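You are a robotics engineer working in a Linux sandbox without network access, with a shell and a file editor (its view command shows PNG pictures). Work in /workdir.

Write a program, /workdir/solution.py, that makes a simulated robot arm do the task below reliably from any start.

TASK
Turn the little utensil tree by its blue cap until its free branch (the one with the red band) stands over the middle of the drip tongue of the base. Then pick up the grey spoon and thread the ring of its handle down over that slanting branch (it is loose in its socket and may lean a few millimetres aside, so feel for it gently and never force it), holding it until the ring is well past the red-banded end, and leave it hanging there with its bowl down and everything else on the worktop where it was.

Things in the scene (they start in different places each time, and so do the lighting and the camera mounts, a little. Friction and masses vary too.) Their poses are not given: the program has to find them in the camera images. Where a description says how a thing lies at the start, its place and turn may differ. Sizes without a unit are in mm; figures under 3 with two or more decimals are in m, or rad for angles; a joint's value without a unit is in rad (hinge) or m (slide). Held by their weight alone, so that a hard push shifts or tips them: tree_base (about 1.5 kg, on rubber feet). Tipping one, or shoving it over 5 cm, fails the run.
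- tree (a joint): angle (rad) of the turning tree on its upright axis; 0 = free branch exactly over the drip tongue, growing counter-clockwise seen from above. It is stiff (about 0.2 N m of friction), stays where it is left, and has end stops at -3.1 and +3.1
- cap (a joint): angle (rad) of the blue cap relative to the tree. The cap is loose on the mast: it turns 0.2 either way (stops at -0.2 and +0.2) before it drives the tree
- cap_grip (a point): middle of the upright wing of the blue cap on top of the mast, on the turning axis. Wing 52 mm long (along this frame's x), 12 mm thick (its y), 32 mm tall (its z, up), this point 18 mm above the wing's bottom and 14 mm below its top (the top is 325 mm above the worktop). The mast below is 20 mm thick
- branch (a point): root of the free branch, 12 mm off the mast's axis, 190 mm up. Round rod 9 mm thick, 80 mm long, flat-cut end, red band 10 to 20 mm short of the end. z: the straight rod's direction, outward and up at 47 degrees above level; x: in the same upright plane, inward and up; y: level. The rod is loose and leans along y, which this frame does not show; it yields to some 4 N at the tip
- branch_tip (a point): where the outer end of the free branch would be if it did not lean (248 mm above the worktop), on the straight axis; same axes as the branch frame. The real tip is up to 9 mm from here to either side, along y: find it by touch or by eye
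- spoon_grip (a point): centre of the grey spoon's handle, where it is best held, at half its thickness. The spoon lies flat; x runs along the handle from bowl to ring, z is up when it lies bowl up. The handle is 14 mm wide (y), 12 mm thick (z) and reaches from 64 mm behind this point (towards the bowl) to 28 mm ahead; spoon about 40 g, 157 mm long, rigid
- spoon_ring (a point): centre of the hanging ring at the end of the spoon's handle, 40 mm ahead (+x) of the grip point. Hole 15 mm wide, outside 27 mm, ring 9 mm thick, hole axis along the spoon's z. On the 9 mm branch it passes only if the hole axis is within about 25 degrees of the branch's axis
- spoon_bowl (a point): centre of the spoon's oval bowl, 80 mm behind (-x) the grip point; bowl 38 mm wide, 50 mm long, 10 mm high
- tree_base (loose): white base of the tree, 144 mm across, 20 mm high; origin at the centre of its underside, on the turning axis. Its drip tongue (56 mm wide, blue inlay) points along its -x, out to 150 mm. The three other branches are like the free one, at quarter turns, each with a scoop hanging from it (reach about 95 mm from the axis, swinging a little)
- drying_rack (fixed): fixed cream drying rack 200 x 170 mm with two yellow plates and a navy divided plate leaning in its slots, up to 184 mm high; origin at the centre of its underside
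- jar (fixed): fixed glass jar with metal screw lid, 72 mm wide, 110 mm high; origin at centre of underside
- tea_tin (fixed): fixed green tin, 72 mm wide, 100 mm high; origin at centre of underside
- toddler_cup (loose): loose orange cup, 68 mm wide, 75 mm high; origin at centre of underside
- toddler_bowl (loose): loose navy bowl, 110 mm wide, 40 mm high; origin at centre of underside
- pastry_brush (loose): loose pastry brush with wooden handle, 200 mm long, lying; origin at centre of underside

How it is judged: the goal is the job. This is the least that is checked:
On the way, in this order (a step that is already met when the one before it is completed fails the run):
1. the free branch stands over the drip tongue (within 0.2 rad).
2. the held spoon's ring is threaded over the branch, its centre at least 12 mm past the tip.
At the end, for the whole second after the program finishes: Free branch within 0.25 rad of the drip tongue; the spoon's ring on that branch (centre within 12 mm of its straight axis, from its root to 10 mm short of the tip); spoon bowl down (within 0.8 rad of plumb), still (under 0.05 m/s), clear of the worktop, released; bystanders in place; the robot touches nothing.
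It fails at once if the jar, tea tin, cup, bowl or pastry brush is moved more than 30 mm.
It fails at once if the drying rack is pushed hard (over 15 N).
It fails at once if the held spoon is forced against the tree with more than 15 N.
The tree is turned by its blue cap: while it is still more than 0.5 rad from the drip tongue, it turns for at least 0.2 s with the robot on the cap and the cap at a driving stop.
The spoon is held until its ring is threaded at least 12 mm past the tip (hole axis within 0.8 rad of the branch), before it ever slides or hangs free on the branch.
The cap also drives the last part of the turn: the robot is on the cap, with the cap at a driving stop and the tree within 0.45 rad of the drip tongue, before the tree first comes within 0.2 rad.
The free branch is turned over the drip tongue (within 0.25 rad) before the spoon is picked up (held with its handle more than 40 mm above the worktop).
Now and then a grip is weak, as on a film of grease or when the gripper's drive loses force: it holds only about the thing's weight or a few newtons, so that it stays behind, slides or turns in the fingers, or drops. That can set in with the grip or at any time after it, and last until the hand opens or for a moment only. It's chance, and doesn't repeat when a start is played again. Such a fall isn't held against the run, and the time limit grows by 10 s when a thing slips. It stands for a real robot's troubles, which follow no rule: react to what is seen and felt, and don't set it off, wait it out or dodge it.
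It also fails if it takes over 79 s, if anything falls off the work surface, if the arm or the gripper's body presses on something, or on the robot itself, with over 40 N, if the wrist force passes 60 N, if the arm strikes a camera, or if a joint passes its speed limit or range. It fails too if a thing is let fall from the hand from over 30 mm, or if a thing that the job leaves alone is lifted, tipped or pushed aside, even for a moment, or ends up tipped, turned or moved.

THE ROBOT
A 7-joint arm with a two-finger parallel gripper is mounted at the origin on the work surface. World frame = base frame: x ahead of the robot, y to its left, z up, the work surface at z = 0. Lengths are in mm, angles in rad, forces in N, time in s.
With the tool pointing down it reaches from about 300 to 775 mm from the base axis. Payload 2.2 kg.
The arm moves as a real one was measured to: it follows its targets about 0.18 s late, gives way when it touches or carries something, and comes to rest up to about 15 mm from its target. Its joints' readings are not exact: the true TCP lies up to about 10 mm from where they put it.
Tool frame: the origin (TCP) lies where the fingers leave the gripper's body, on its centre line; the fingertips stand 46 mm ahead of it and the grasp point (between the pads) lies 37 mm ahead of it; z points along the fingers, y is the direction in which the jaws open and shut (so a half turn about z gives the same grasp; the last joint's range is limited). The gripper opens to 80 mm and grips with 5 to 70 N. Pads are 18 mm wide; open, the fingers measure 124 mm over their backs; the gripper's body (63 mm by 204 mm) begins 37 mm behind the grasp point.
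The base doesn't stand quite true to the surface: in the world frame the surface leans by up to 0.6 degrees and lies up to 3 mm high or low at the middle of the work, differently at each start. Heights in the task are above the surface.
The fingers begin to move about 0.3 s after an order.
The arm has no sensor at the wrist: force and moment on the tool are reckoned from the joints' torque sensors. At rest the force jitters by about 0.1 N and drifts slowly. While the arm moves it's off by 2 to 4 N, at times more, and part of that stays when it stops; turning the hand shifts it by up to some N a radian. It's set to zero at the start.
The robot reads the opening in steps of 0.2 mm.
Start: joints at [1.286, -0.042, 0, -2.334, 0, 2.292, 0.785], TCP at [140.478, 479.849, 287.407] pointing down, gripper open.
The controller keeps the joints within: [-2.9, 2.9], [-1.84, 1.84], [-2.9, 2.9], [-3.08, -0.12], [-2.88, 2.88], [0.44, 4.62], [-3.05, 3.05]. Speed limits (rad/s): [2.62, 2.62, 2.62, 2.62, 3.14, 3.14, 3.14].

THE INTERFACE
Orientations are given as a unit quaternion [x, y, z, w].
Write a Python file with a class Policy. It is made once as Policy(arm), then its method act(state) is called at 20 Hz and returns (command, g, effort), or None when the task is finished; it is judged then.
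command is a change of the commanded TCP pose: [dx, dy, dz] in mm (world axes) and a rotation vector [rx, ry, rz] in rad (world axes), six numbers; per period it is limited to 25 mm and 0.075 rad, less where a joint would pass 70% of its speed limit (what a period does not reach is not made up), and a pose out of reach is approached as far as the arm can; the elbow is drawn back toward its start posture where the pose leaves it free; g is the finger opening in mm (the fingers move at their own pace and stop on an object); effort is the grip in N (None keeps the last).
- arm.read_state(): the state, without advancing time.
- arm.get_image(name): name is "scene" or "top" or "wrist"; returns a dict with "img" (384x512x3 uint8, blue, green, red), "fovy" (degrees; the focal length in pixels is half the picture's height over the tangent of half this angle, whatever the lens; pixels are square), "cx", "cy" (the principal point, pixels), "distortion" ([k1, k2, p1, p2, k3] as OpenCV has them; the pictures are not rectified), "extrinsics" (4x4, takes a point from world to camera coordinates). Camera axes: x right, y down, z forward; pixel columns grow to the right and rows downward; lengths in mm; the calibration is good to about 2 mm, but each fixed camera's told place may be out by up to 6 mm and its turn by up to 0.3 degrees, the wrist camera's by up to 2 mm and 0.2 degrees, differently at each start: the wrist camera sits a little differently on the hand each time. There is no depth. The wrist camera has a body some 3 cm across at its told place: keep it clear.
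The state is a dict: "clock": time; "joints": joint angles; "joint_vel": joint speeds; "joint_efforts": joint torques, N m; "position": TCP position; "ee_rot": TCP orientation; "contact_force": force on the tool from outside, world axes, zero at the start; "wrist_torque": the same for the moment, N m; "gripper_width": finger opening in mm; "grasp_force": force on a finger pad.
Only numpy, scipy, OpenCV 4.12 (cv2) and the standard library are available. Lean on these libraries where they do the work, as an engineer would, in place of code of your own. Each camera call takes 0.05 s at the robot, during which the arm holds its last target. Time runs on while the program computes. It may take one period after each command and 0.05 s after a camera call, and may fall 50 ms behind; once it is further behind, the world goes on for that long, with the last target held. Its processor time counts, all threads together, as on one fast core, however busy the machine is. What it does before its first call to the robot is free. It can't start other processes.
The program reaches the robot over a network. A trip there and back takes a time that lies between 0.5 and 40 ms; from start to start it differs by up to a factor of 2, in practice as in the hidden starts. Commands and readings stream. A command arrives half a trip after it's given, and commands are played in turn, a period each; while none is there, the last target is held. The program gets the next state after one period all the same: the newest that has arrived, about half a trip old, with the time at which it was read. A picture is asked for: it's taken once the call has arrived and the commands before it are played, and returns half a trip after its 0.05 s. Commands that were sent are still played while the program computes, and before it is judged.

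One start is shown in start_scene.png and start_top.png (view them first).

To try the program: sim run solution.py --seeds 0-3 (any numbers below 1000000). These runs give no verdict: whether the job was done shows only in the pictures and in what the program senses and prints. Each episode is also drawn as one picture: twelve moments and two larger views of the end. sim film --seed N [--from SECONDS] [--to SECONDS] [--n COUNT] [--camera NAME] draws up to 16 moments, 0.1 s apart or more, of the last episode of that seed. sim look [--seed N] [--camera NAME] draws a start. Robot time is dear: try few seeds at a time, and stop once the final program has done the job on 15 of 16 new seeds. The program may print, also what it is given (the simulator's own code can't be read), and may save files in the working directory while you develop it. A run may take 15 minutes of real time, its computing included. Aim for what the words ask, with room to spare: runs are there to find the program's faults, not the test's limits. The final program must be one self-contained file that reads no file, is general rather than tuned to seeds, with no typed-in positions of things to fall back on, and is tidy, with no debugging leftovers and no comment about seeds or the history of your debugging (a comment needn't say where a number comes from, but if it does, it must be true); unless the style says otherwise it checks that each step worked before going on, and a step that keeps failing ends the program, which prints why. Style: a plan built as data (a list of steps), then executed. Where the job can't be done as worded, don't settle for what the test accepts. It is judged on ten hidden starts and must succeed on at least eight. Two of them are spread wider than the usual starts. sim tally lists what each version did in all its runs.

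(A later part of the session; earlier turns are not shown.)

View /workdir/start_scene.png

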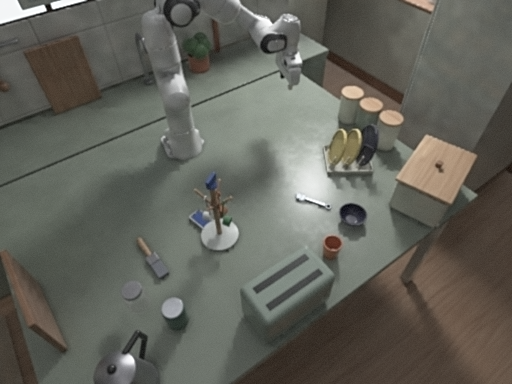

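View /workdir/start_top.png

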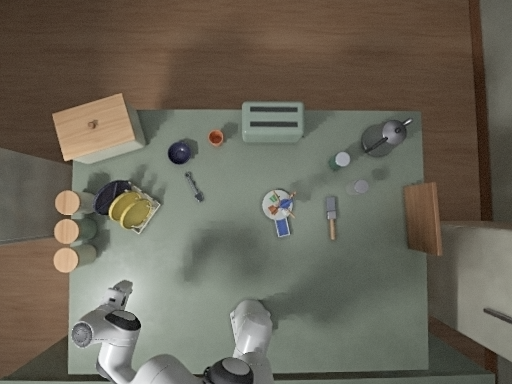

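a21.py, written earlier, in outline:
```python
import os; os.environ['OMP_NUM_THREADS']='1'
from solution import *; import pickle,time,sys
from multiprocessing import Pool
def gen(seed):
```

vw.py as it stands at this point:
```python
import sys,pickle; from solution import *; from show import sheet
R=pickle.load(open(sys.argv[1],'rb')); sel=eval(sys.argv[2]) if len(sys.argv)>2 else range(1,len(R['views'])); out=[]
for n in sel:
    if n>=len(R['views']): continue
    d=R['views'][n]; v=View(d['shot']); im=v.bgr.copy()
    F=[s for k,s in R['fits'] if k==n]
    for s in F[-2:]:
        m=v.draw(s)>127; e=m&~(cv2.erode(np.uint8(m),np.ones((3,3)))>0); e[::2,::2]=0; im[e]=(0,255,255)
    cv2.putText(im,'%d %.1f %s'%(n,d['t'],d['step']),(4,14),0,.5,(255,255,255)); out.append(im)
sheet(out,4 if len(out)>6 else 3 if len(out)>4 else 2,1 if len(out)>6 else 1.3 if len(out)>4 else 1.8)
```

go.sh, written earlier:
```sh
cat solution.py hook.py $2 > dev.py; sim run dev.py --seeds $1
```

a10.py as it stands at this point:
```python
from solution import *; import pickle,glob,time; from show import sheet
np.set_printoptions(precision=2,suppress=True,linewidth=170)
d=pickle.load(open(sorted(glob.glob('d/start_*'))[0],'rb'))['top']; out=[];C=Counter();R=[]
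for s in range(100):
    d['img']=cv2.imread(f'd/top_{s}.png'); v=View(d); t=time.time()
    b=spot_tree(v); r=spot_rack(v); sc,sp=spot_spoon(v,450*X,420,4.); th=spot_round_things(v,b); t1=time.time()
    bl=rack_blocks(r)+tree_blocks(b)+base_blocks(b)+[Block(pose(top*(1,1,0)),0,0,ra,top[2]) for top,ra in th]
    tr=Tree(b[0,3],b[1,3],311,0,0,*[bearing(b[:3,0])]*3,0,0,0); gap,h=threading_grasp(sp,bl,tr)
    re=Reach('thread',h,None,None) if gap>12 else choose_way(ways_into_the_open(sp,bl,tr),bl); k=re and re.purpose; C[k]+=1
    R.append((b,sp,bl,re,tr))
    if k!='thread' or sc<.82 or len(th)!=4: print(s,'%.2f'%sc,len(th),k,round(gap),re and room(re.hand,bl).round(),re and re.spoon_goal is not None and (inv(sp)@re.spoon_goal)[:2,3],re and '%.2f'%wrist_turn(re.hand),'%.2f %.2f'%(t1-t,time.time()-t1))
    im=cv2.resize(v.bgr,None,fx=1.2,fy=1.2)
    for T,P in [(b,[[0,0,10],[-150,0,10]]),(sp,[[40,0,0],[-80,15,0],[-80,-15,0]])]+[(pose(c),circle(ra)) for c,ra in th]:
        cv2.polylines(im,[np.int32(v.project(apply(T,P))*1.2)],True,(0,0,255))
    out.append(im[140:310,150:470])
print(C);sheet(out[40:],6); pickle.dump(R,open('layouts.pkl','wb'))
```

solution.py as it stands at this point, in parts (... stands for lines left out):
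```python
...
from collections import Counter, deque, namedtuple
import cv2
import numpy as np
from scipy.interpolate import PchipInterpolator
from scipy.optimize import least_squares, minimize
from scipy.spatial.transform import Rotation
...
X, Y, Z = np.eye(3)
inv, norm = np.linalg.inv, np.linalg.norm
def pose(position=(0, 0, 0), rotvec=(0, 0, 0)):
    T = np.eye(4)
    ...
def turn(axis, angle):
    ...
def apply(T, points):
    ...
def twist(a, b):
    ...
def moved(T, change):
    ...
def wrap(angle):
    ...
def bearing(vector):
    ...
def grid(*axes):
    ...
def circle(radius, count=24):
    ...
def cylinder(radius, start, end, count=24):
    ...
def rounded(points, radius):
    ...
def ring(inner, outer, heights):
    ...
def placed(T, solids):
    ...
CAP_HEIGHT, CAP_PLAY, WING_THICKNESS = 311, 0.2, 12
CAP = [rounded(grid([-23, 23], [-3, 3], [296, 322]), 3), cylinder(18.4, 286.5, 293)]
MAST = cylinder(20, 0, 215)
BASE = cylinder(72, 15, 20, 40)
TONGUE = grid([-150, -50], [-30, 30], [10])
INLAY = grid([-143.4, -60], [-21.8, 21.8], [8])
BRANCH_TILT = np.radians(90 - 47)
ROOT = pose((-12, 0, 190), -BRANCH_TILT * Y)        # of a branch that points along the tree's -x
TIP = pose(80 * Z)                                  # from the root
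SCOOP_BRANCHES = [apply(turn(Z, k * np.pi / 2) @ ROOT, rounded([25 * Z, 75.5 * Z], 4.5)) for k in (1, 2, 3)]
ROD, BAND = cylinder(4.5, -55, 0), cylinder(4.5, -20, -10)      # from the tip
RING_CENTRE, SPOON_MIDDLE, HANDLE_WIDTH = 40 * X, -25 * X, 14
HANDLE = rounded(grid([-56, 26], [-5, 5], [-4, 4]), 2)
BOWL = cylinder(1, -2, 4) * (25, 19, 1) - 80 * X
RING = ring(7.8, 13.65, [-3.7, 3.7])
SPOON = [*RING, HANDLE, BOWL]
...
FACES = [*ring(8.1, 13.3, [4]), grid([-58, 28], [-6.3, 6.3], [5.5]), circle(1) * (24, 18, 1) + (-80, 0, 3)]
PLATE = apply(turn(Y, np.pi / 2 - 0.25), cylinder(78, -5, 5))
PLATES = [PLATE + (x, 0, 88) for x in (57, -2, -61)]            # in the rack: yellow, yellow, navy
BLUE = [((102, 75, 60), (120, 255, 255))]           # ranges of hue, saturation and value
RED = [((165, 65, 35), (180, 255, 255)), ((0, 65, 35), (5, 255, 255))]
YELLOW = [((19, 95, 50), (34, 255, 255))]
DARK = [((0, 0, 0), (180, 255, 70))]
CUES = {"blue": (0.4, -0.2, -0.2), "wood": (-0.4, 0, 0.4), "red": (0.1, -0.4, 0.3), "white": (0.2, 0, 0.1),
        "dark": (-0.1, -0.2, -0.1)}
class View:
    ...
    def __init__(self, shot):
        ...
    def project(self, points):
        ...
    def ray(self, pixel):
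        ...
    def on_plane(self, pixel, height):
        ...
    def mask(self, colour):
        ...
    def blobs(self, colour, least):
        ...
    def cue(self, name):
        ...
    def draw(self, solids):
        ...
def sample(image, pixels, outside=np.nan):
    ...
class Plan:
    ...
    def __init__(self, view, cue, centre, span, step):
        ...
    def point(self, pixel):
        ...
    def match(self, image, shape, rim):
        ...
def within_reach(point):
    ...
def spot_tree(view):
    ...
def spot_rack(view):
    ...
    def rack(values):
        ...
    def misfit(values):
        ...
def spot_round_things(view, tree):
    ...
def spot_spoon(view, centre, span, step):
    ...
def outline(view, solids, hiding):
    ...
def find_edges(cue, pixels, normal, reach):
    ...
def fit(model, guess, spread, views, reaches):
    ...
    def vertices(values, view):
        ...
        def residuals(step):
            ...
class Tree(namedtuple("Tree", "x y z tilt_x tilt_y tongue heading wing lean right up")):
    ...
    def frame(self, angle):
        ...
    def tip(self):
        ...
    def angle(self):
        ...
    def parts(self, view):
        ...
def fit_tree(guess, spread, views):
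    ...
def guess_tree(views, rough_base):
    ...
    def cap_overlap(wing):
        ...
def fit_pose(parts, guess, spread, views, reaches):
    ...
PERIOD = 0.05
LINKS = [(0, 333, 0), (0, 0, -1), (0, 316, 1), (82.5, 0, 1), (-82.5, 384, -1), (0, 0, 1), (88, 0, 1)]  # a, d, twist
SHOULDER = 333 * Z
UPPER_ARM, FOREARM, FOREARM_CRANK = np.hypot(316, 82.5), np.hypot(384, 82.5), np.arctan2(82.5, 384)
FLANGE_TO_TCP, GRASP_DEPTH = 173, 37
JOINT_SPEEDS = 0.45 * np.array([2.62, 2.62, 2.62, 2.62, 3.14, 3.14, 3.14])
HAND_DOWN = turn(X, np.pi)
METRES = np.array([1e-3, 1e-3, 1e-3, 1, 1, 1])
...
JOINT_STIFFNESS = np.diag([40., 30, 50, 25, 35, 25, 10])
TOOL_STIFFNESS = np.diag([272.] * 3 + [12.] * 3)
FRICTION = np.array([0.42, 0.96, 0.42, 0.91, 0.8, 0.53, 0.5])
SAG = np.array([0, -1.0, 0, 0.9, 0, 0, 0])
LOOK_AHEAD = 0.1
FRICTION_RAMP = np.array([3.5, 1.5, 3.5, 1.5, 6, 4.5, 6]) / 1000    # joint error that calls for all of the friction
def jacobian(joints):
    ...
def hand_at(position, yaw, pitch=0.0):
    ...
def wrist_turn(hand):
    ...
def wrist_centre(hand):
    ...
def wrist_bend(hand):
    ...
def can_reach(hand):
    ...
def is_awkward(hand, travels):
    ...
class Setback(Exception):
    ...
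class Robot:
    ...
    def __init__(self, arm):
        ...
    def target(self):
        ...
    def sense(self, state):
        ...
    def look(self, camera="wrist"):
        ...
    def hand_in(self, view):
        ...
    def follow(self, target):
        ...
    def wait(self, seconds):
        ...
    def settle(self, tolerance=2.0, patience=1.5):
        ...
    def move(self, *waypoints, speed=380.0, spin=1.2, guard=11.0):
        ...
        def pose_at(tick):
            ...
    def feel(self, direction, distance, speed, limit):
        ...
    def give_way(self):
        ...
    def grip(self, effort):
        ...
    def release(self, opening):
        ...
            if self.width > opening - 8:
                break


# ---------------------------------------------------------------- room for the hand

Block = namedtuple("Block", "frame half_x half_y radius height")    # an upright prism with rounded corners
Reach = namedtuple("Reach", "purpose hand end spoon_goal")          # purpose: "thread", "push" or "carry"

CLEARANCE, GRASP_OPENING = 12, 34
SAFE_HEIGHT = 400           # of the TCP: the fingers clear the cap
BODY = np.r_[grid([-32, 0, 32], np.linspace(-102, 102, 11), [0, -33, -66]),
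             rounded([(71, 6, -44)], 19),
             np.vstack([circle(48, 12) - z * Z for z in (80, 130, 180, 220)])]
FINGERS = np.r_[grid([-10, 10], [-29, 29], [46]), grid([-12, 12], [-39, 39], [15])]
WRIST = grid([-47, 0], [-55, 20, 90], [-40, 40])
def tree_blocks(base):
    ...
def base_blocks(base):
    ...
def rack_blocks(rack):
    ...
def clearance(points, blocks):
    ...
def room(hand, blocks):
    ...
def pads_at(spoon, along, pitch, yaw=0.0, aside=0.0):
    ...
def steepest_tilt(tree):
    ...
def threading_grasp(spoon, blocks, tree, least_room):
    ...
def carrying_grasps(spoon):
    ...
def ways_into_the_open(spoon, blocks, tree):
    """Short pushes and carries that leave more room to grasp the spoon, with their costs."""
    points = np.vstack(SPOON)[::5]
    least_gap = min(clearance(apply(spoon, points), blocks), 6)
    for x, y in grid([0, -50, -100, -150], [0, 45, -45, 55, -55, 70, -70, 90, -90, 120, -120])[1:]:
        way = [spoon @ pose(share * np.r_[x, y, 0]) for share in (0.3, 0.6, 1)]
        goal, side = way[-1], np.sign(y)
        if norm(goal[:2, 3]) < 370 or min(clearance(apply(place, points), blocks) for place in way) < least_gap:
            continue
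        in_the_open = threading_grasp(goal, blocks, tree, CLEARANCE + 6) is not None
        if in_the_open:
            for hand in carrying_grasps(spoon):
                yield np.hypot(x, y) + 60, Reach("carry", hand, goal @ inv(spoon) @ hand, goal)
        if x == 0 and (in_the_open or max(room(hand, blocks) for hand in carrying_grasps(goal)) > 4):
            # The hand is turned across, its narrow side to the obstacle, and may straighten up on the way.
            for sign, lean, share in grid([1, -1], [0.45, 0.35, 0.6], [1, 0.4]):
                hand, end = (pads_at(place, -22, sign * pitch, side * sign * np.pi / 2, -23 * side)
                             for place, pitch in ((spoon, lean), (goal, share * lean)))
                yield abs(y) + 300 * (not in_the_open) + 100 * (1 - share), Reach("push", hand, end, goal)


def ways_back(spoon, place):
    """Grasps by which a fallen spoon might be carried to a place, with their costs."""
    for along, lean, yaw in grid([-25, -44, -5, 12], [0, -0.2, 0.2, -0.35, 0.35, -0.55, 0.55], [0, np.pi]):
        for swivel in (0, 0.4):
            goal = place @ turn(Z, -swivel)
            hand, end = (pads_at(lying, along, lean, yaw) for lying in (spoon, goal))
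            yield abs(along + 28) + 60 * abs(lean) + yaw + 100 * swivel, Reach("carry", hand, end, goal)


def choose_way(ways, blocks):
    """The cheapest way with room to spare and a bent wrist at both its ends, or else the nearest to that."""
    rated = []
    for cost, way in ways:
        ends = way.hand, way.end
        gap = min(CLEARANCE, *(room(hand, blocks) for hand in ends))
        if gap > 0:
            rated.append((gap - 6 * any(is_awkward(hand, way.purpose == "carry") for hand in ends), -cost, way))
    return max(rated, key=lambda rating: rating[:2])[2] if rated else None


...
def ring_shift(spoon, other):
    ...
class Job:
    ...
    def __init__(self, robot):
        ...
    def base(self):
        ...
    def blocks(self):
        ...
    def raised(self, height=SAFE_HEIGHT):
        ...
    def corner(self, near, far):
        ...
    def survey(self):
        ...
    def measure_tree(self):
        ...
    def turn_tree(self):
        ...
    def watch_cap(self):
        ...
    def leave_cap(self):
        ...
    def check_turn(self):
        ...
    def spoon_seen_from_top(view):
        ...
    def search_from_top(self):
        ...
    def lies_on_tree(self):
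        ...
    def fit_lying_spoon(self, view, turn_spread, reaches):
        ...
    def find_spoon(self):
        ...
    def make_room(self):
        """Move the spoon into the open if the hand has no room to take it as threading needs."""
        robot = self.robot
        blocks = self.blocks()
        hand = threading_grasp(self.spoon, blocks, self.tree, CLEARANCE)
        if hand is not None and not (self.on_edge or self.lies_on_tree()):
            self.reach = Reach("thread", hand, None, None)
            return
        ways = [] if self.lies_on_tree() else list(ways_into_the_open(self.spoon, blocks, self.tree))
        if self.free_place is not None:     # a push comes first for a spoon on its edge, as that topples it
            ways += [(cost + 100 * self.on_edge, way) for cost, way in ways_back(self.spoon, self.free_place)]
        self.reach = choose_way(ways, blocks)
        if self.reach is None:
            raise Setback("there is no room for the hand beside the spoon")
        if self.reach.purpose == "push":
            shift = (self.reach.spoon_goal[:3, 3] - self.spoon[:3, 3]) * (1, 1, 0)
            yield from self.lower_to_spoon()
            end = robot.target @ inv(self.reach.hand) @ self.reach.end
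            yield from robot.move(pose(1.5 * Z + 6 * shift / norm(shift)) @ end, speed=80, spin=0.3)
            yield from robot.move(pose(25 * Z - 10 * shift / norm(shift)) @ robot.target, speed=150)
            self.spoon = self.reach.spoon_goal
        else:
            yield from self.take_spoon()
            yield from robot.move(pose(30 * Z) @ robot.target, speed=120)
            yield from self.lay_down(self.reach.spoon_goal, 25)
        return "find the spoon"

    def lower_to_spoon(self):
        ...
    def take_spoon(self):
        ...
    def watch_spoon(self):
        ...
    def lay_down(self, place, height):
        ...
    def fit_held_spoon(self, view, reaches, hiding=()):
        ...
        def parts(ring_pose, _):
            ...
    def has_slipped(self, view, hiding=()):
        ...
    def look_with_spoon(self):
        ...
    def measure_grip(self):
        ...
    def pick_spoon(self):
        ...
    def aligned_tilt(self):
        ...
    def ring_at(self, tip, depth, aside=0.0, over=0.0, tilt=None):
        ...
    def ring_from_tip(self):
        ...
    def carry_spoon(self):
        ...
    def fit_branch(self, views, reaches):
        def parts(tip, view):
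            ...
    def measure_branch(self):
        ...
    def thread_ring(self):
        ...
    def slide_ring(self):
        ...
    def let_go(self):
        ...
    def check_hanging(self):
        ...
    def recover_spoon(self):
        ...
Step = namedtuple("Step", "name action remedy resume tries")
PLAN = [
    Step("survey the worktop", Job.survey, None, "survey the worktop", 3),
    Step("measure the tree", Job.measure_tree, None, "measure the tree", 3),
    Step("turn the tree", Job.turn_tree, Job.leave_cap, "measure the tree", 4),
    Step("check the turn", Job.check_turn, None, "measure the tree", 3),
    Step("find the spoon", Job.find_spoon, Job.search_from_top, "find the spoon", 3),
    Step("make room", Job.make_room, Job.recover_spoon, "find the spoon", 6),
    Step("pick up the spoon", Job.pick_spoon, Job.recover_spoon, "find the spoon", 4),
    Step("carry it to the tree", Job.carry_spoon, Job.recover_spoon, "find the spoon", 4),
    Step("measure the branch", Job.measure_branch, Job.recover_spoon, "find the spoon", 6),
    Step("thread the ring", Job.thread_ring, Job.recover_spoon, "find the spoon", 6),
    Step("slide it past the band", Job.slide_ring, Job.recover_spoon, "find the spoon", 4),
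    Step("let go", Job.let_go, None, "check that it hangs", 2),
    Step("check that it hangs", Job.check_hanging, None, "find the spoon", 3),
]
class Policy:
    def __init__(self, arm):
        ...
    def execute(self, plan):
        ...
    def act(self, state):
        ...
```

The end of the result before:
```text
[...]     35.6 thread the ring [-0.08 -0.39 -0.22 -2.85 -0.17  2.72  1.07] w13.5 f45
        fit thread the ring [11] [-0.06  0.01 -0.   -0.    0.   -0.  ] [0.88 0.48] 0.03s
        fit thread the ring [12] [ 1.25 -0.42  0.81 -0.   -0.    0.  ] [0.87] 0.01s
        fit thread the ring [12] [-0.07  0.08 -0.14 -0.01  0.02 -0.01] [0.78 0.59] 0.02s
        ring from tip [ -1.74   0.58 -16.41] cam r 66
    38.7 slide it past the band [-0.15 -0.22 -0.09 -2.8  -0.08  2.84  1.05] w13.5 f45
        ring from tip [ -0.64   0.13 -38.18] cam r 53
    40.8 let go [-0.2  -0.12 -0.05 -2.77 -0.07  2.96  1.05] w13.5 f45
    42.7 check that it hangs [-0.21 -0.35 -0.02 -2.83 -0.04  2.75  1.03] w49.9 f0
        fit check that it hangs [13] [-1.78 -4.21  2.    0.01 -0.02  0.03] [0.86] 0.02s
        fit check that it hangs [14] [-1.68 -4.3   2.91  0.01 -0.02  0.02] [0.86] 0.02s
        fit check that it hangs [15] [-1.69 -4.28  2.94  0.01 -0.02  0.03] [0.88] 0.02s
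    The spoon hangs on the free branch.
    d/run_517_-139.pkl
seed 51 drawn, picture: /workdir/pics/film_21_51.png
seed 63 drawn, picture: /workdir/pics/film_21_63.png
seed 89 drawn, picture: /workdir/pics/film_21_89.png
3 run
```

```bash
cd /workdir && cat > a22.py <<'E'
from solution import *; import pickle
np.set_printoptions(precision=1,suppress=True,linewidth=170)
R=pickle.load(open('d/run_506_-26.pkl','rb')); V=R['views']; v=View(V[0]['shot'])
b0=spot_tree(v); sp0=spot_spoon(v,450*X,420,4.)[1]; tr=Tree(*V[5]['tree']); sp=V[5]['spoon']; b=tr.frame(tr.tongue)
by=rack_blocks(spot_rack(v))+[Block(pose(t*(1,1,0)),0,0,r,t[2]) for t,r in spot_round_things(v,b0)]
e=pose(apply(sp,SPOON_MIDDLE)-apply(sp0,SPOON_MIDDLE)); print(e[:3,3],b0[:3,3],b[:3,3]); by=[k._replace(frame=e@k.frame) for k in by]
bl=by+tree_blocks(b)+base_blocks(b)
if __name__=='__main__':
  for c,w in ways_into_the_open(sp,bl,tr): print(c,w.purpose,(inv(sp)@w.spoon_goal)[:2,3],room(w.hand,bl),room(w.end,bl))
  for x,y in grid([0,-50,-100],[45,55,70,90,120]):
    g=sp@pose((x,y,0)); print(x,y,np.array([room(pads_at(g,-29,.5),[k]) for k in bl]),max(room(h,bl) for h in carrying_grasps(g)))
E
python3 a22.py; python3 - <<'E'
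import sys; sys.path.insert(0,'/workdir')
import os; os.chdir('/workdir')
from a21 import *
b,sp,bl,tr=gen(692)
for k in range(3):
    w=choose_way(ways_into_the_open(sp,bl,tr),bl); print(sp[:2,3],bearing(sp[:3,0]),w.purpose,b[:2,3]); sp=w.spoon_goal
E
```

```text
[19.6  3.4 -0.4] [506.4 -26.3   0. ] [518.7 -28.6   4.3]
370.0 push [-0. 70.] 8.580895478984566 -11.265671935477357
430.0 push [-0. 70.] 8.580895478984566 -3.4920501666672408
370.0 push [-0. 70.] 0.2437687394078516 -10.717783018178995
430.0 push [-0. 70.] 0.2437687394078516 -0.8464472332580399
370.0 push [-0. 70.] 8.151514553840535 -10.83818408193893
430.0 push [-0. 70.] 8.151514553840535 -6.8636050692282495
370.0 push [-0. 70.] -inf -inf
430.0 push [-0. 70.] -inf -inf
370.0 push [-0. 70.] -inf -inf
430.0 push [-0. 70.] -inf -inf
370.0 push [-0. 70.] -inf -inf
430.0 push [-0. 70.] -inf -inf
390.0 push [ 0. 90.] 8.580895478984566 -10.604188911411526
450.0 push [ 0. 90.] 8.580895478984566 -10.37087345453127
390.0 push [ 0. 90.] 0.2437687394078516 -11.217052333905535
450.0 push [ 0. 90.] 0.2437687394078516 -9.542534354689927
390.0 push [ 0. 90.] 8.151514553840535 -11.085565940683459
450.0 push [ 0. 90.] 8.151514553840535 -11.148223164002676
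390.0 push [ 0. 90.] -inf -inf
450.0 push [ 0. 90.] -inf -inf
390.0 push [ 0. 90.] -inf -inf
450.0 push [ 0. 90.] -inf -inf
390.0 push [ 0. 90.] -inf -inf
450.0 push [ 0. 90.] -inf -inf
420.0 push [ -0. 120.] 8.580895478984566 -10.870352093150583
480.0 push [ -0. 120.] 8.580895478984566 -9.918606435110913
420.0 push [ -0. 120.] 0.2437687394078516 -11.224113784199808
480.0 push [ -0. 120.] 0.2437687394078516 -8.878355258691226
420.0 push [ -0. 120.] 8.151514553840535 -11.38548481868808
480.0 push [ -0. 120.] 8.151514553840535 -10.975545883495293
420.0 push [ -0. 120.] -inf -inf
480.0 push [ -0. 120.] -inf -inf
420.0 push [ -0. 120.] -inf -inf
480.0 push [ -0. 120.] -inf -inf
420.0 push [ -0. 120.] -inf -inf
480.0 push [ -0. 120.] -inf -inf
190.0 carry [-50. 120.] -21.716364400918877 26.554942480037397
190.0 carry [-50. 120.] -29.86990635664264 7.927889462802246
190.0 carry [-50. 120.] -27.90806324179175 10.108852763961394
190.0 carry [-50. 120.] -27.16226400952371 2.2347904852478746
190.0 carry [-50. 120.] -29.301528446721967 14.971751925335948
190.0 carry [-50. 120.] -27.5241325746542 26.30952213433933
194.5362404707371 carry [-100.   90.] -21.716364400918877 29.010251878677735
194.5362404707371 carry [-100.   90.] -29.86990635664264 28.66529341858141
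194.5362404707371 carry [-100.   90.] -27.90806324179175 27.231802846729536
194.5362404707371 carry [-100.   90.] -27.16226400952371 27.98081928993045
194.5362404707371 carry [-100.   90.] -29.301528446721967 30.216136720359064
194.5362404707371 carry [-100.   90.] -27.5241325746542 27.301562643116167
216.60459763365824 carry [-150.   45.] -21.716364400918877 62.69596879957393
216.60459763365824 carry [-150.   45.] -29.86990635664264 69.86979683825328
216.60459763365824 carry [-150.   45.] -27.90806324179175 64.98714334084747
216.60459763365824 carry [-150.   45.] -27.16226400952371 74.17399629572122
216.60459763365824 carry [-150.   45.] -29.301528446721967 41.95040235227711
216.60459763365824 carry [-150.   45.] -27.5241325746542 54.70053430412355
219.76545308670458 carry [-150.   55.] -21.716364400918877 62.04982737251153
219.76545308670458 carry [-150.   55.] -29.86990635664264 62.76438555693771
219.76545308670458 carry [-150.   55.] -27.90806324179175 63.65317400869725
219.76545308670458 carry [-150.   55.] -27.16226400952371 66.50058318552057
219.76545308670458 carry [-150.   55.] -29.301528446721967 44.909428316031466
219.76545308670458 carry [-150.   55.] -27.5241325746542 57.26162455866091
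225.5294535724685 carry [-150.   70.] -21.716364400918877 47.06682851070953
225.5294535724685 carry [-150.   70.] -29.86990635664264 48.00508897842565
225.5294535724685 carry [-150.   70.] -27.90806324179175 49.11815730516011
225.5294535724685 carry [-150.   70.] -27.16226400952371 52.2479116248451
225.5294535724685 carry [-150.   70.] -29.301528446721967 47.20461485245632
225.5294535724685 carry [-150.   70.] -27.5241325746542 47.09532438376516
234.92855684535903 carry [-150.   90.] -21.716364400918877 27.118751871685237
234.92855684535903 carry [-150.   90.] -29.86990635664264 28.59537135103615
234.92855684535903 carry [-150.   90.] -27.90806324179175 29.769816488819146
234.92855684535903 carry [-150.   90.] -27.16226400952371 32.89957080850412
234.92855684535903 carry [-150.   90.] -29.301528446721967 27.357193215432485
234.92855684535903 carry [-150.   90.] -27.5241325746542 30.006324916974265
0.0 45.0 [110.9 128.3 122.  130.   38.  325.7  20.8 478.1 -11.2  -1.3  46.9  25.   11.4 104.7] -7.08908965534599
0.0 55.0 [106.  123.  116.  123.   28.4 333.   20.2 485.7  -1.8   6.5  54.8  33.3  17.5 104.8] -1.7992285579306895
0.0 70.0 [100.  116.2 108.  113.4  14.1 344.3   9.7 497.3  12.8  18.4  67.1  46.3  30.8 112.4] 12.16407820223867
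0.0 90.0 [100.  109.6  99.9 102.5  -4.2 359.6  -6.7 513.1  32.5  34.5  84.4  64.   49.3 129.5] 32.00871983842263
0.0 120.0 [100.  102.   92.   92.  -26.7 381.9 -21.2 537.3  56.6  61.2 111.1  91.2  72.  156.4] 32.452256579834334
-50.0 45.0 [ 93.   91.4  89.1 101.9  51.9 361.6  60.5 495.6 -28.3  12.2  29.2  13.5  12.8  79.5] 0.22661549475342113
-50.0 55.0 [ 87.1  83.7  80.6  92.8  45.7 368.3  54.  502.8 -23.5  20.1  38.   21.9  12.9  88.3] 6.798471539767888
-50.0 70.0 [ 79.7  73.3  68.6  79.6  43.2 378.   45.1 513.8 -14.6  31.3  51.5  35.   21.4 101.8] 18.88594932634311
-50.0 90.0 [ 73.4  62.4  55.   63.1  31.3 390.   36.  528.9   2.8  47.3  69.9  52.9  41.4 113.9] 32.88345593460701
-50.0 120.0 [ 65.8  53.6  43.6  44.3  20.2 409.3  28.4 552.1  30.3  71.6  97.9  80.6  71.4 143.7] 26.55494248003744
-100.0 45.0 [ 62.6  72.3  77.4  93.8  85.4 392.8  91.  515.7 -15.2  37.5  41.6  39.5  16.6  68.8] 46.88114054445582
-100.0 55.0 [ 61.7  62.3  67.4  83.9  79.2 400.4  87.4 522.5  -5.6  41.6  49.6  43.6  24.5  78.7] 49.693976213100726
-100.0 70.0 [ 60.5  47.4  52.5  68.9  70.9 410.7  83.5 532.9   4.7  49.4  61.5  51.4  37.   93.6] 45.069818756721475
-100.0 90.0 [ 52.2  37.5  32.7  49.   61.8 421.6  78.9 547.2  10.8  62.4  77.7  64.4  54.6 113.6] 30.216136720359064
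-100.0 120.0 [ 44.6  32.4   3.5  19.6  53.9 439.4  75.4 569.4  30.3  85.2 102.2  87.2  82.  143.2] 3.990304134737226
[590.9 208.7] -0.3560031108801778 push [516.9 -17.6]
[575.2 166.5] -0.3560031108801778 push [516.9 -17.6]
[590.9 208.7] -0.3560031108801778 push [516.9 -17.6]
```

```bash
cd /workdir && python3 - <<'E'
s=open('solution.py').read()
def rep(a,b):
    global s
    assert s.count(a)==1,a
    s=s.replace(a,b)
rep("if x == 0 and (in_the_open","if abs(x) < 0.75 * abs(y) and (in_the_open")
rep("yield abs(y) + 300 * (not in_the_open) + 100 * (1 - share), Reach","cost = abs(y) + 4 * abs(x) + 300 * (not in_the_open) + 100 * (1 - share)\n                yield cost, Reach")
open('solution.py','w').write(s)
E
python3 a21.py; python3 - <<'E'
import os,sys; os.chdir('/workdir'); sys.path.insert(0,'.')
from a22 import *
w=choose_way(ways_into_the_open(sp,bl,tr),bl); print(w.purpose,(inv(sp)@w.spoon_goal)[:2,3],room(w.hand,bl),room(w.end,bl))
from a21 import *
for n in range(100):
    b,sp,bl,tr=gen(n)
    if threading_grasp(sp,bl,tr,12) is None:
        w=choose_way(ways_into_the_open(sp,bl,tr),bl); d=(inv(sp)@w.spoon_goal)[:2,3]
        if w.purpose=='push' and (abs(d[0])>1 or abs(w.hand[2,2]-w.end[2,2])>.01): print(n,d,w.hand[2,2],w.end[2,2])
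E
```

```text
Counter({(): 60, ('push',): 29, ('carry',): 10, ('push', 'carry'): 1})
Counter({(): 437, ('push',): 123, ('carry',): 29, ('push', 'carry'): 4, ('NONE',): 3, ('push', 'push'): 2, ('push', 'push', 'carry'): 1, ('LOOP',): 1})
tight 5 t 0.6960011730000001
[(225, 0), (299, 0), (508, 0), (692, 23)]
[19.6  3.4 -0.4] [506.4 -26.3   0. ] [518.7 -28.6   4.3]
push [-50. 120.] 8.580895478984566 32.418292842192216
32 [-50.  70.] -0.9004471023526769 -0.9004471023526769
63 [-50.  70.] -0.9004471023526769 -0.9004471023526769
```

```bash
cd /workdir && python3 - <<'E'
s=open('solution.py').read()
def rep(a,b):
    global s
    assert s.count(a)==1,a
    s=s.replace(a,b)
rep('"purpose hand end spoon_goal")          #','"purpose hand spoon_goal")              #')
rep('Reach("carry", hand, goal @ inv(spoon) @ hand, goal)','Reach("carry", hand, goal)')
a=s.index("            # The hand is turned across"); b=s.index("def ways_back")
s=s[:a]+'''            for lean in (0.45, -0.45, 0.35, -0.35, 0.6, -0.6):  # the hand turned across, narrow side to the obstacle
                hand = pads_at(spoon, -22, lean, side * np.sign(lean) * np.pi / 2, -23 * side)
                yield abs(y) + 4 * abs(x) + 300 * (not in_the_open), Reach("push", hand, goal)


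'''+s[b:]
rep('''            goal = place @ turn(Z, -swivel)
            hand, end = (pads_at(lying, along, lean, yaw) for lying in (spoon, goal))
            yield abs(along + 28) + 60 * abs(lean) + yaw + 100 * swivel, Reach("carry", hand, end, goal)
''','''            yield (abs(along + 28) + 60 * abs(lean) + yaw + 100 * swivel,
                   Reach("carry", pads_at(spoon, along, lean, yaw), place @ turn(Z, -swivel)))
''')
rep('def choose_way(ways, blocks):','def choose_way(ways, spoon, blocks):')
rep("ends = way.hand, way.end","ends = [way.hand, way.spoon_goal @ inv(spoon) @ way.hand]")
rep('Reach("thread", hand, None, None)','Reach("thread", hand, None)'); rep('choose_way(ways, blocks)','choose_way(ways, self.spoon, blocks)')
rep('''            end = robot.target @ inv(self.reach.hand) @ self.reach.end
            yield from robot.move(pose(1.5 * Z + 6 * shift / norm(shift)) @ end, speed=80, spin=0.3)
''','''            yield from robot.move(pose(1.5 * Z + shift * (1 + 6 / norm(shift))) @ robot.target, speed=80)
''')
open('solution.py','w').write(s)
E
sed -i 's/tr),bl)$/tr),sp,bl)/; s/end=w.end/end=w.spoon_goal@inv(sp)@w.hand/' a21.py; python3 a21.py;  sh go.sh 63,32 2>&1 | grep -v '^    fit'
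```

```text
seed 63: ran (43.39 s, 0.97 s of it while the program computed)
  peaks (forces smoothed over 0.04 s; joint_speed as a share of its limit): {'wrist_N': 6.47, 'joint_speed': 0.47}
  printed:
    0.1 survey the worktop [ 1.29 -0.04  0.   -2.33  0.    2.29  0.79] w80.6 f0
    0.1 measure the tree [ 1.29 -0.04  0.   -2.33  0.    2.29  0.79] w80.6 f0
        fit measure the tree [1, 2] [516.57 -25.33 315.29  -0.01  -0.01  -0.11   1.25   1.13  -0.03  -1.14  -0.32] [1.   0.86 0.77 0.96 0.79] 0.08s
        angle 1.360 cap -0.115
    5.3 turn the tree [ 0.27 -0.16 -0.3  -2.14 -0.05  1.99 -0.69] w79.9 f0
    11.2 check the turn [-0.02 -0.08 -0.02 -2.2  -0.02  2.12  1.07] w32.5 f0
        fit check the turn [3] [516.41 -25.55 315.26  -0.01  -0.01  -0.11  -0.11  -0.32  -0.03  -1.14  -0.32] [0.88 0.87 0.83 1.   0.83] 0.04s
        angle 0.000 cap -0.212
    11.9 find the spoon [-0.02 -0.13 -0.02 -2.12 -0.02  2.01  1.07] w79.5 f0
        fit find the spoon [4] [ 1.23  0.62 -0.87 -0.   -0.    0.06] [1.] 0.01s
    13.2 make room [ 0.07 -0.02  0.06 -2.03  0.    2.1   0.79] w79.9 f0
        fit make room [5] [-5.44 -0.39  3.56 -0.    0.    0.  ] [0.86] 0.03s
        reach push
    21.3 find the spoon [ 0.49  0.8  -0.11 -1.61 -0.23  2.05  0.24] w33.9 f0
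        fit find the spoon [6] [ 2.46  3.19 -0.99 -0.    0.    0.06] [0.99] 0.01s
    23.7 make room [ 0.48  0.18 -0.14 -1.77  0.03  2.04  0.75] w79.9 f0
        reach thread
    23.7 pick up the spoon [ 0.48  0.18 -0.14 -1.77  0.03  2.04  0.75] w79.9 f0
        fit pick up the spoon [7] [-3.47 -0.56  3.18  0.   -0.    0.  ] [0.68] 0.03s
        fit pick up the spoon [8] [-5.19  1.47  0.34  0.   -0.01  0.01] [0.81 0.67] 0.04s
        ring in hand [60.11 -1.4  14.65] pitch 0.51
    30.3 carry it to the tree [ 0.14  0.79  0.13 -1.55  0.26  1.95  1.39] w13.5 f45
    33.2 measure the branch [ 0.08 -0.48 -0.03 -2.86 -0.16  2.61  1.11] w13.5 f45
        fit measure the branch [9] [ 0.   -0.01 -0.01  0.01  0.   -0.  ] [0.87 0.45] 0.02s
        fit measure the branch [9] [-1.8  -1.19  4.03 -0.   -0.    0.  ] [0.86 0.51] 0.01s
        fit measure the branch [10] [-0.19 -0.   -0.25  0.01  0.02 -0.  ] [0.8  0.57] 0.02s
        fit measure the branch [9, 10] [-0.17 -0.02  0.77  0.   -0.   -0.  ] [0.9  0.61] 0.02s
    34.7 thread the ring [ 0.03 -0.46 -0.09 -2.88 -0.18  2.66  1.01] w13.5 f45
        fit thread the ring [11] [-0.09  0.04 -0.19  0.01  0.02 -0.  ] [0.81 0.53] 0.02s
        fit thread the ring [12] [ 1.01 -0.47  1.1  -0.   -0.    0.  ] [0.95] 0.01s
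        fit thread the ring [12] [-0.09  0.04 -0.21  0.01  0.02 -0.  ] [0.82 0.57] 0.02s
        ring from tip [ -1.54   0.72 -16.64] cam r 61
    37.8 slide it past the band [ 0.   -0.29 -0.02 -2.84 -0.17  2.79  1.05] w13.5 f45
        ring from tip [ -0.21   0.27 -28.36] cam r 56
    39.3 let go [-0.07 -0.23  0.04 -2.84 -0.2   2.92  1.08] w13.5 f45
    41.0 check that it hangs [-0.02 -0.42  0.02 -2.87 -0.13  2.7   1.03] w49.9 f0
        fit check that it hangs [13] [-2.14  2.85  1.79 -0.01  0.01 -0.03] [0.87] 0.02s
        fit check that it hangs [14] [-2.15  2.83  2.63 -0.    0.   -0.03] [0.81] 0.02s
        fit check that it hangs [15] [-2.01  2.87  2.35 -0.01  0.   -0.03] [0.82] 0.02s
    The spoon hangs on the free branch.
    d/run_506_-26.pkl
seed 32: ran (45.71 s, 1.21 s of it while the program computed)
  peaks (forces smoothed over 0.04 s; joint_speed as a share of its limit): {'wrist_N': 6.07, 'joint_speed': 0.43}
  printed:
    0.1 survey the worktop [ 1.29 -0.04  0.   -2.33 -0.    2.29  0.79] w80.6 f0
    0.1 measure the tree [ 1.29 -0.04  0.   -2.33 -0.    2.29  0.79] w80.6 f0
        fit measure the tree [1, 2] [587.84 -21.78 315.49  -0.01  -0.01  -0.25   1.74   1.91   0.1   -0.19   0.04] [0.93 0.87 0.89 1.   0.83] 0.08s
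        angle 1.984 cap 0.170
    5.7 turn the tree [ 0.18  0.08 -0.19 -1.86  0.02  1.94 -0.53] w79.9 f0
    12.9 check the turn [ 0.05  0.12 -0.09 -1.95  0.    2.09  1.21] w32.5 f0
        fit check the turn [3] [588.17 -21.32 315.21  -0.01  -0.02  -0.25  -0.25  -0.46   0.1   -0.19   0.04] [0.88 0.86 0.72 1.   0.78] 0.04s
        angle -0.004 cap -0.205
    13.9 find the spoon [ 0.03  0.09 -0.07 -1.87 -0.    1.98  1.21] w79.9 f0
        fit find the spoon [4] [ 0.4  -1.68 -1.37  0.    0.   -0.02] [1.] 0.01s
    15.5 make room [ 0.17  0.12  0.1  -1.85 -0.02  2.07  0.8 ] w79.9 f0
        fit make room [5] [-4.49  2.49  3.55  0.    0.    0.  ] [0.71] 0.03s
        reach push
    23.3 find the spoon [ 0.58  0.72 -0.17 -1.8  -0.33  2.23  0.04] w33.9 f0
        fit find the spoon [6] [ 0.2  -2.06 -1.6   0.    0.   -0.02] [1.] 0.00s
    25.9 make room [ 0.54  0.1  -0.18 -1.88  0.02  2.07  0.76] w79.9 f0
        reach thread
    25.9 pick up the spoon [ 0.54  0.1  -0.18 -1.88  0.02  2.07  0.76] w79.9 f0
        fit pick up the spoon [7] [-6.51  1.08  2.29  0.   -0.01  0.02] [0.88] 0.03s
        fit pick up the spoon [8] [ 0.3  -0.31  1.61  0.   -0.   -0.  ] [0.81 0.82] 0.04s
        ring in hand [63.25  0.4  16.37] pitch 0.44
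    32.4 carry it to the tree [ 0.26  0.73  0.06 -1.64  0.16  1.98  1.15] w13.5 f45
    34.8 measure the branch [ 0.22 -0.25 -0.18 -2.7  -0.18  2.77  1.17] w13.5 f45
        fit measure the branch [9] [ 0.11  0.    0.11 -0.02  0.    0.  ] [0.89 0.51] 0.02s
        fit measure the branch [9] [-2.22 -1.61  3.05  0.    0.   -0.  ] [0.84 0.6 ] 0.02s
        fit measure the branch [10] [ 0.02  0.04 -0.04 -0.02  0.01  0.  ] [0.86 0.63] 0.02s
        fit measure the branch [9, 10] [-0.07 -0.01  1.47  0.    0.    0.  ] [0.73 0.59] 0.02s
    36.0 thread the ring [ 0.16 -0.23 -0.21 -2.73 -0.09  2.83  1.  ] w13.5 f45
        fit thread the ring [11] [ 0.07  0.02  0.03 -0.02  0.    0.  ] [0.86 0.55] 0.02s
        fit thread the ring [12] [ 0.68 -0.31  0.49  0.   -0.    0.  ] [0.75] 0.01s
        fit thread the ring [12] [ 0.08  0.04  0.01 -0.02  0.01  0.  ] [0.84 0.53] 0.02s
        ring from tip [ -1.04   0.33 -15.98] cam r 69
    39.5 slide it past the band [ 0.08 -0.08 -0.08 -2.66 -0.02  2.91  0.99] w13.5 f45
        ring from tip [ -0.29   0.03 -38.12] cam r 53
    41.5 let go [ 0.06 -0.   -0.05 -2.62  0.01  2.95  0.97] w13.5 f45
    43.4 check that it hangs [ 0.03 -0.2  -0.02 -2.71  0.    2.84  0.98] w49.9 f0
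        fit check that it hangs [13] [-2.74 -2.77  0.48  0.01 -0.02  0.08] [0.9] 0.02s
        fit check that it hangs [14] [-2.69 -2.84  0.87  0.01 -0.02  0.08] [0.94] 0.02s
        fit check that it hangs [15] [-2.94 -2.86  0.84  0.01 -0.02  0.08] [0.92] 0.02s
    The spoon hangs on the free branch.
    d/run_583_-5.pkl
seed 32 drawn, picture: /workdir/pics/film_23_32.png
seed 63 drawn, picture: /workdir/pics/film_23_63.png
2 run
Traceback (most recent call last):
  File "/workdir/a21.py", line 5, in <module>
    R=pickle.load(open('layouts.pkl','rb'))
TypeError: Reach.__new__() takes 4 positional arguments but 5 were given
```

```bash
cd /workdir && sim tally | tail -6; python3 vw.py d/run_506_-26.pkl "[5,6,7,8]"; sed -i "s/gap,h=threading_grasp(sp,bl,tr)/h=threading_grasp(sp,bl,tr,12); gap=0 if h is None else 24/; s/h,None,None)/h,None)/; s/tr),bl); k/tr),sp,bl); k/" a10.py; python3 a10.py | tail -1; python3 a21.py
```

View /workdir/pics/film_23_63.png

```text
version 5, dev.py: 4 runs, on seeds 1,18,34,82; peak wrist force 7 N, highest fall 5 mm, largest shift of a thing to be left alone 0 mm
version 6, dev.py: 4 runs, on seeds 1-4; peak wrist force 23 N, highest fall 166 mm, largest shift of a thing to be left alone 10 mm
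version 7, dev.py: 4 runs, on seeds 9,56,63,70; peak wrist force 11 N, highest fall 6 mm, largest shift of a thing to be left alone 0 mm
version 8, dev.py: 3 runs, on seeds 51,63,89; peak wrist force 9 N, highest fall 5 mm, largest shift of a thing to be left alone 0 mm
version 9, dev.py: 2 runs, on seeds 32,63; peak wrist force 6 N, highest fall 7 mm, largest shift of a thing to be left alone 0 mm
The program as it stands hasn't run.
Counter({'thread': 60, 'push': 30, 'carry': 10})
Counter({(): 60, ('push',): 29, ('carry',): 10, ('push', 'carry'): 1})
Counter({(): 437, ('push',): 121, ('carry',): 29, ('push', 'carry'): 4, ('NONE',): 4, ('push', 'push'): 4, ('push', 'push', 'carry'): 1})
tight 5 t 0.4985465980000008
[(225, 0), (255, 0), (299, 0), (508, 0)]
```

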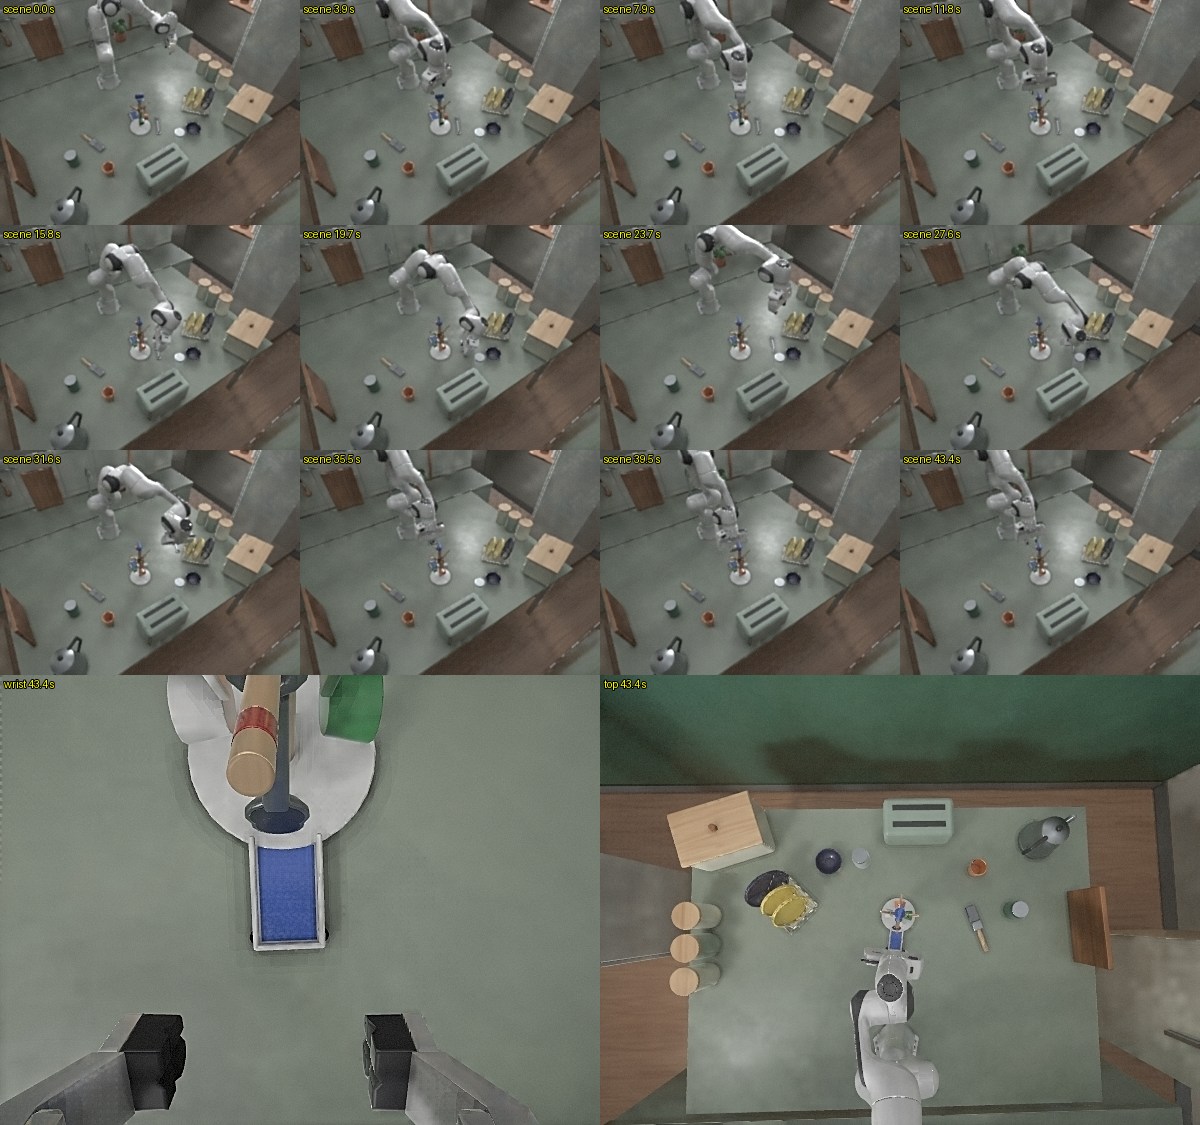

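```bash
cd /workdir && python3 - <<'E'
from solution import *; import pickle
np.set_printoptions(precision=1,suppress=True)
for f in ('506_-26','583_-5','587_-260'):
    V=pickle.load(open(f'd/run_{f}.pkl','rb'))['views']; a=V[5]['spoon']
    for k in (6,7): T=inv(a)@V[k]['spoon']; print(f,k,apply(T,SPOON_MIDDLE)-SPOON_MIDDLE,round(bearing(T[:3,0]),2))
E
```

View /workdir/m.png

```text
506_-26 6 [-50. 120.  -0.] -0.0
506_-26 7 [-46.  117.6  -0.1] -0.0
583_-5 6 [-50.  70.  -0.] -0.0
583_-5 7 [-44.8  67.7  -0.2] -0.01
587_-260 6 [ 0. 45. -0.] -0.0
587_-260 7 [ 1.7 41.7 -0.4] 0.0
```

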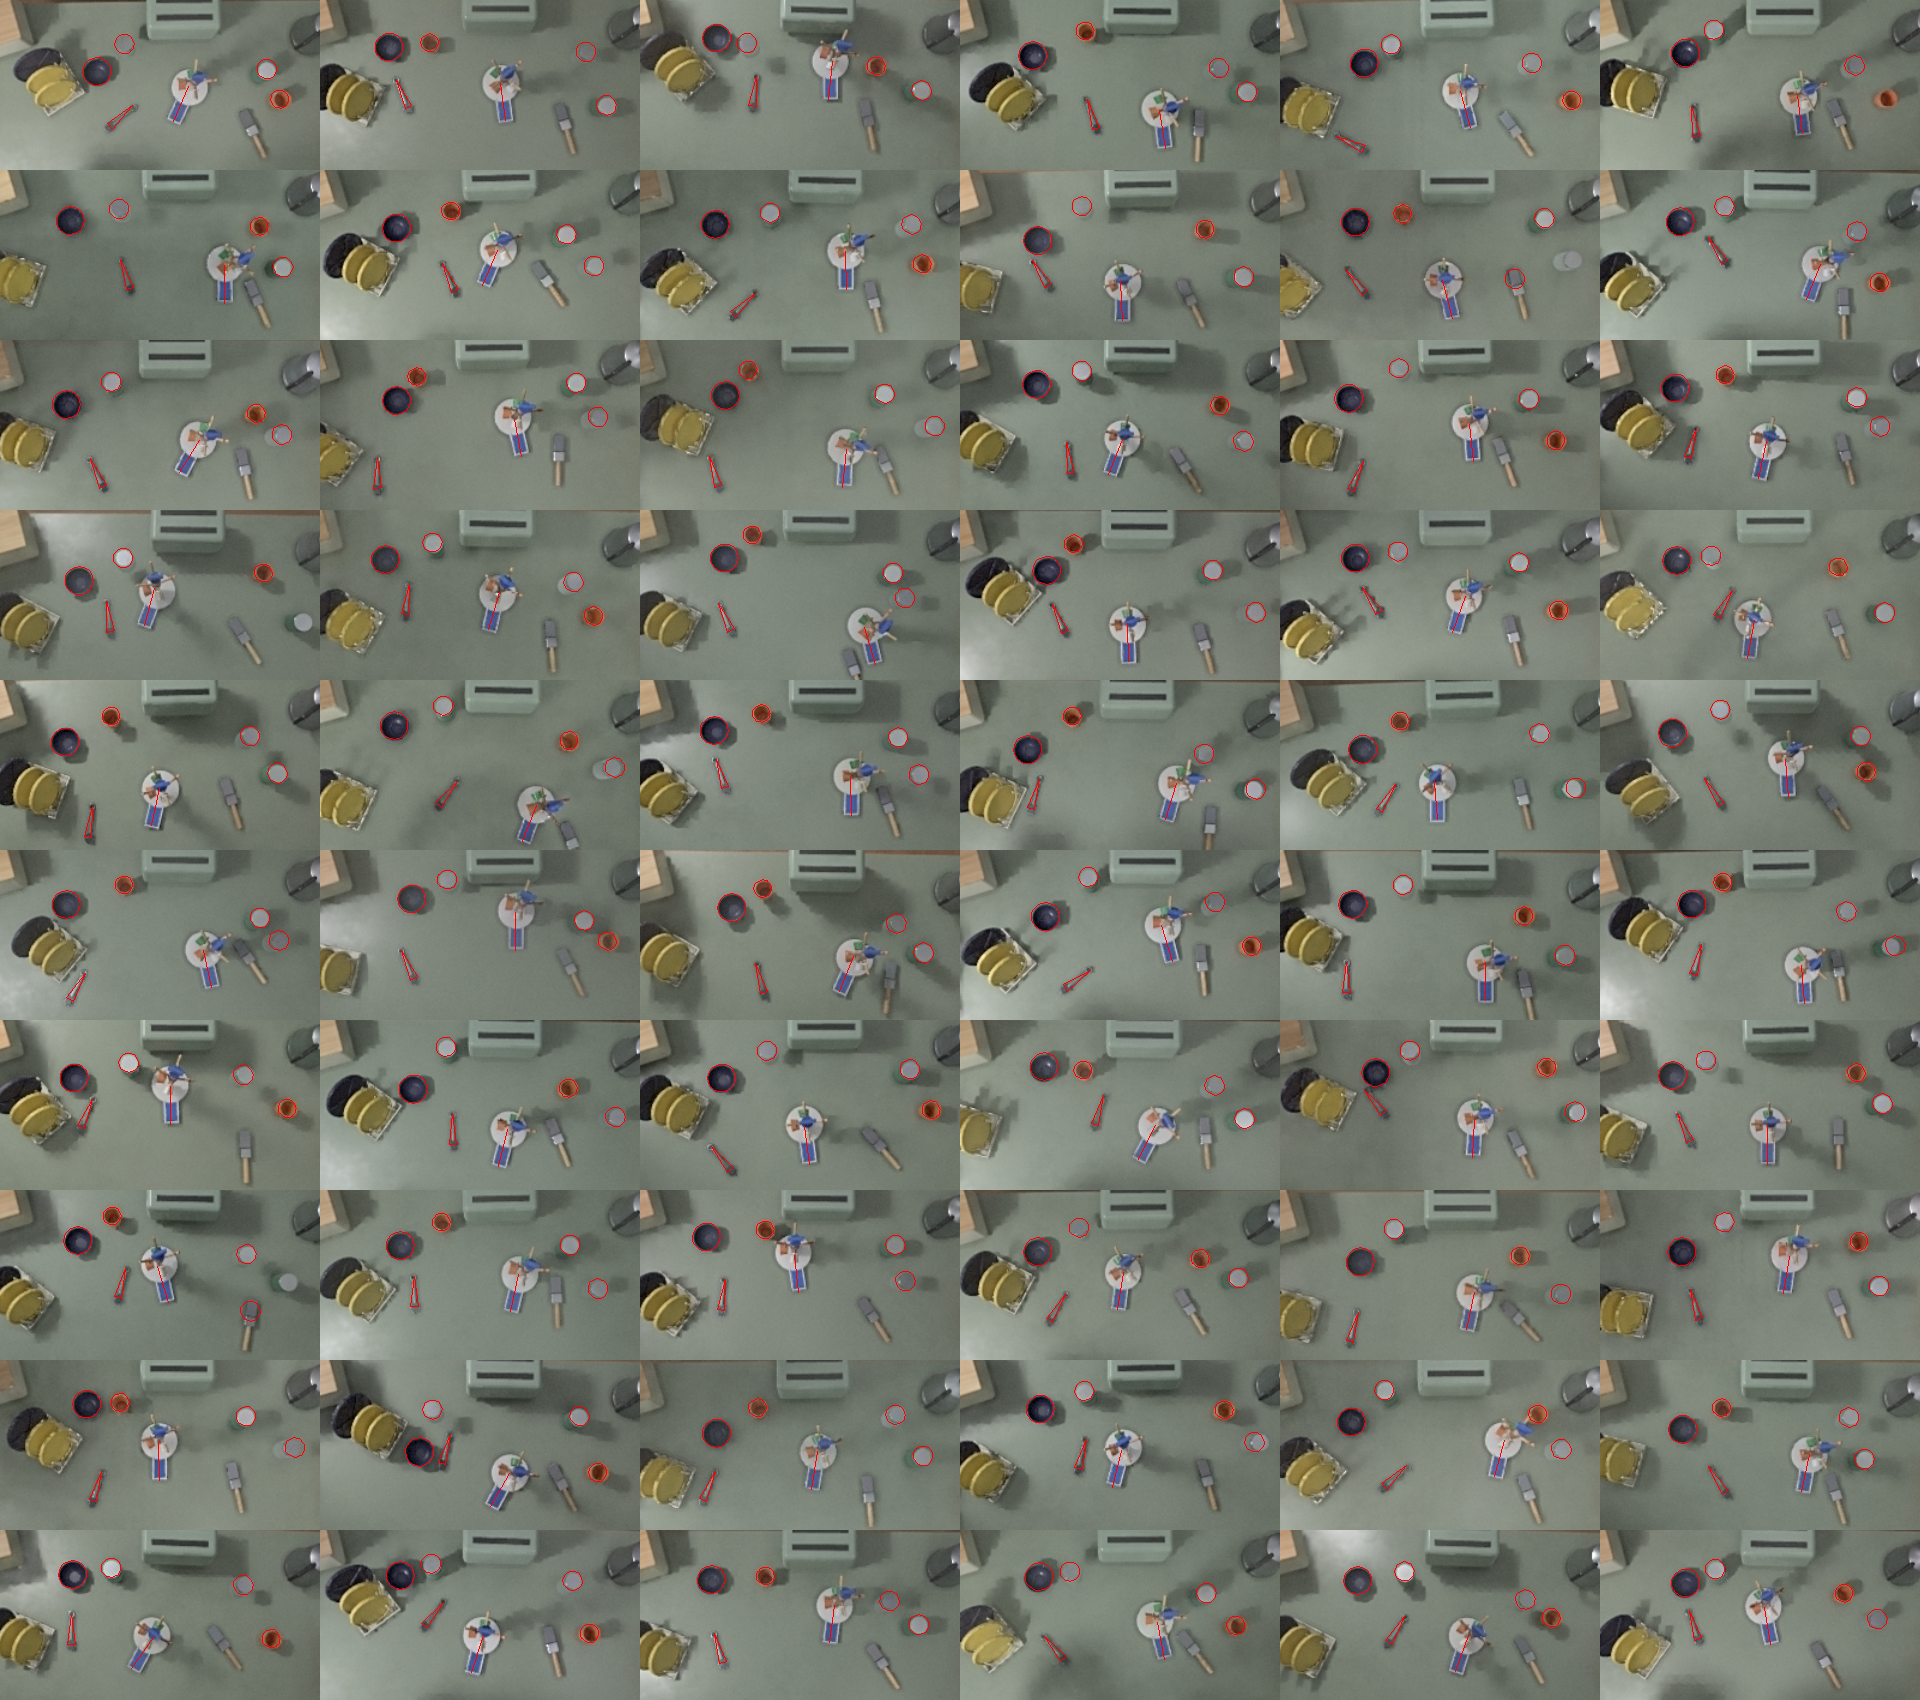

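```bash
cd /workdir && for s in 1 2 3 4; do sim film --seed $s --n 2 --camera top; done; ls -t pics | head -4
```

```text
picture: /workdir/pics/part_1_1.png
picture: /workdir/pics/part_2_2.png
picture: /workdir/pics/part_3_3.png
picture: /workdir/pics/part_4_4.png
part_4_4.png
part_3_3.png
part_2_2.png
part_1_1.png
```

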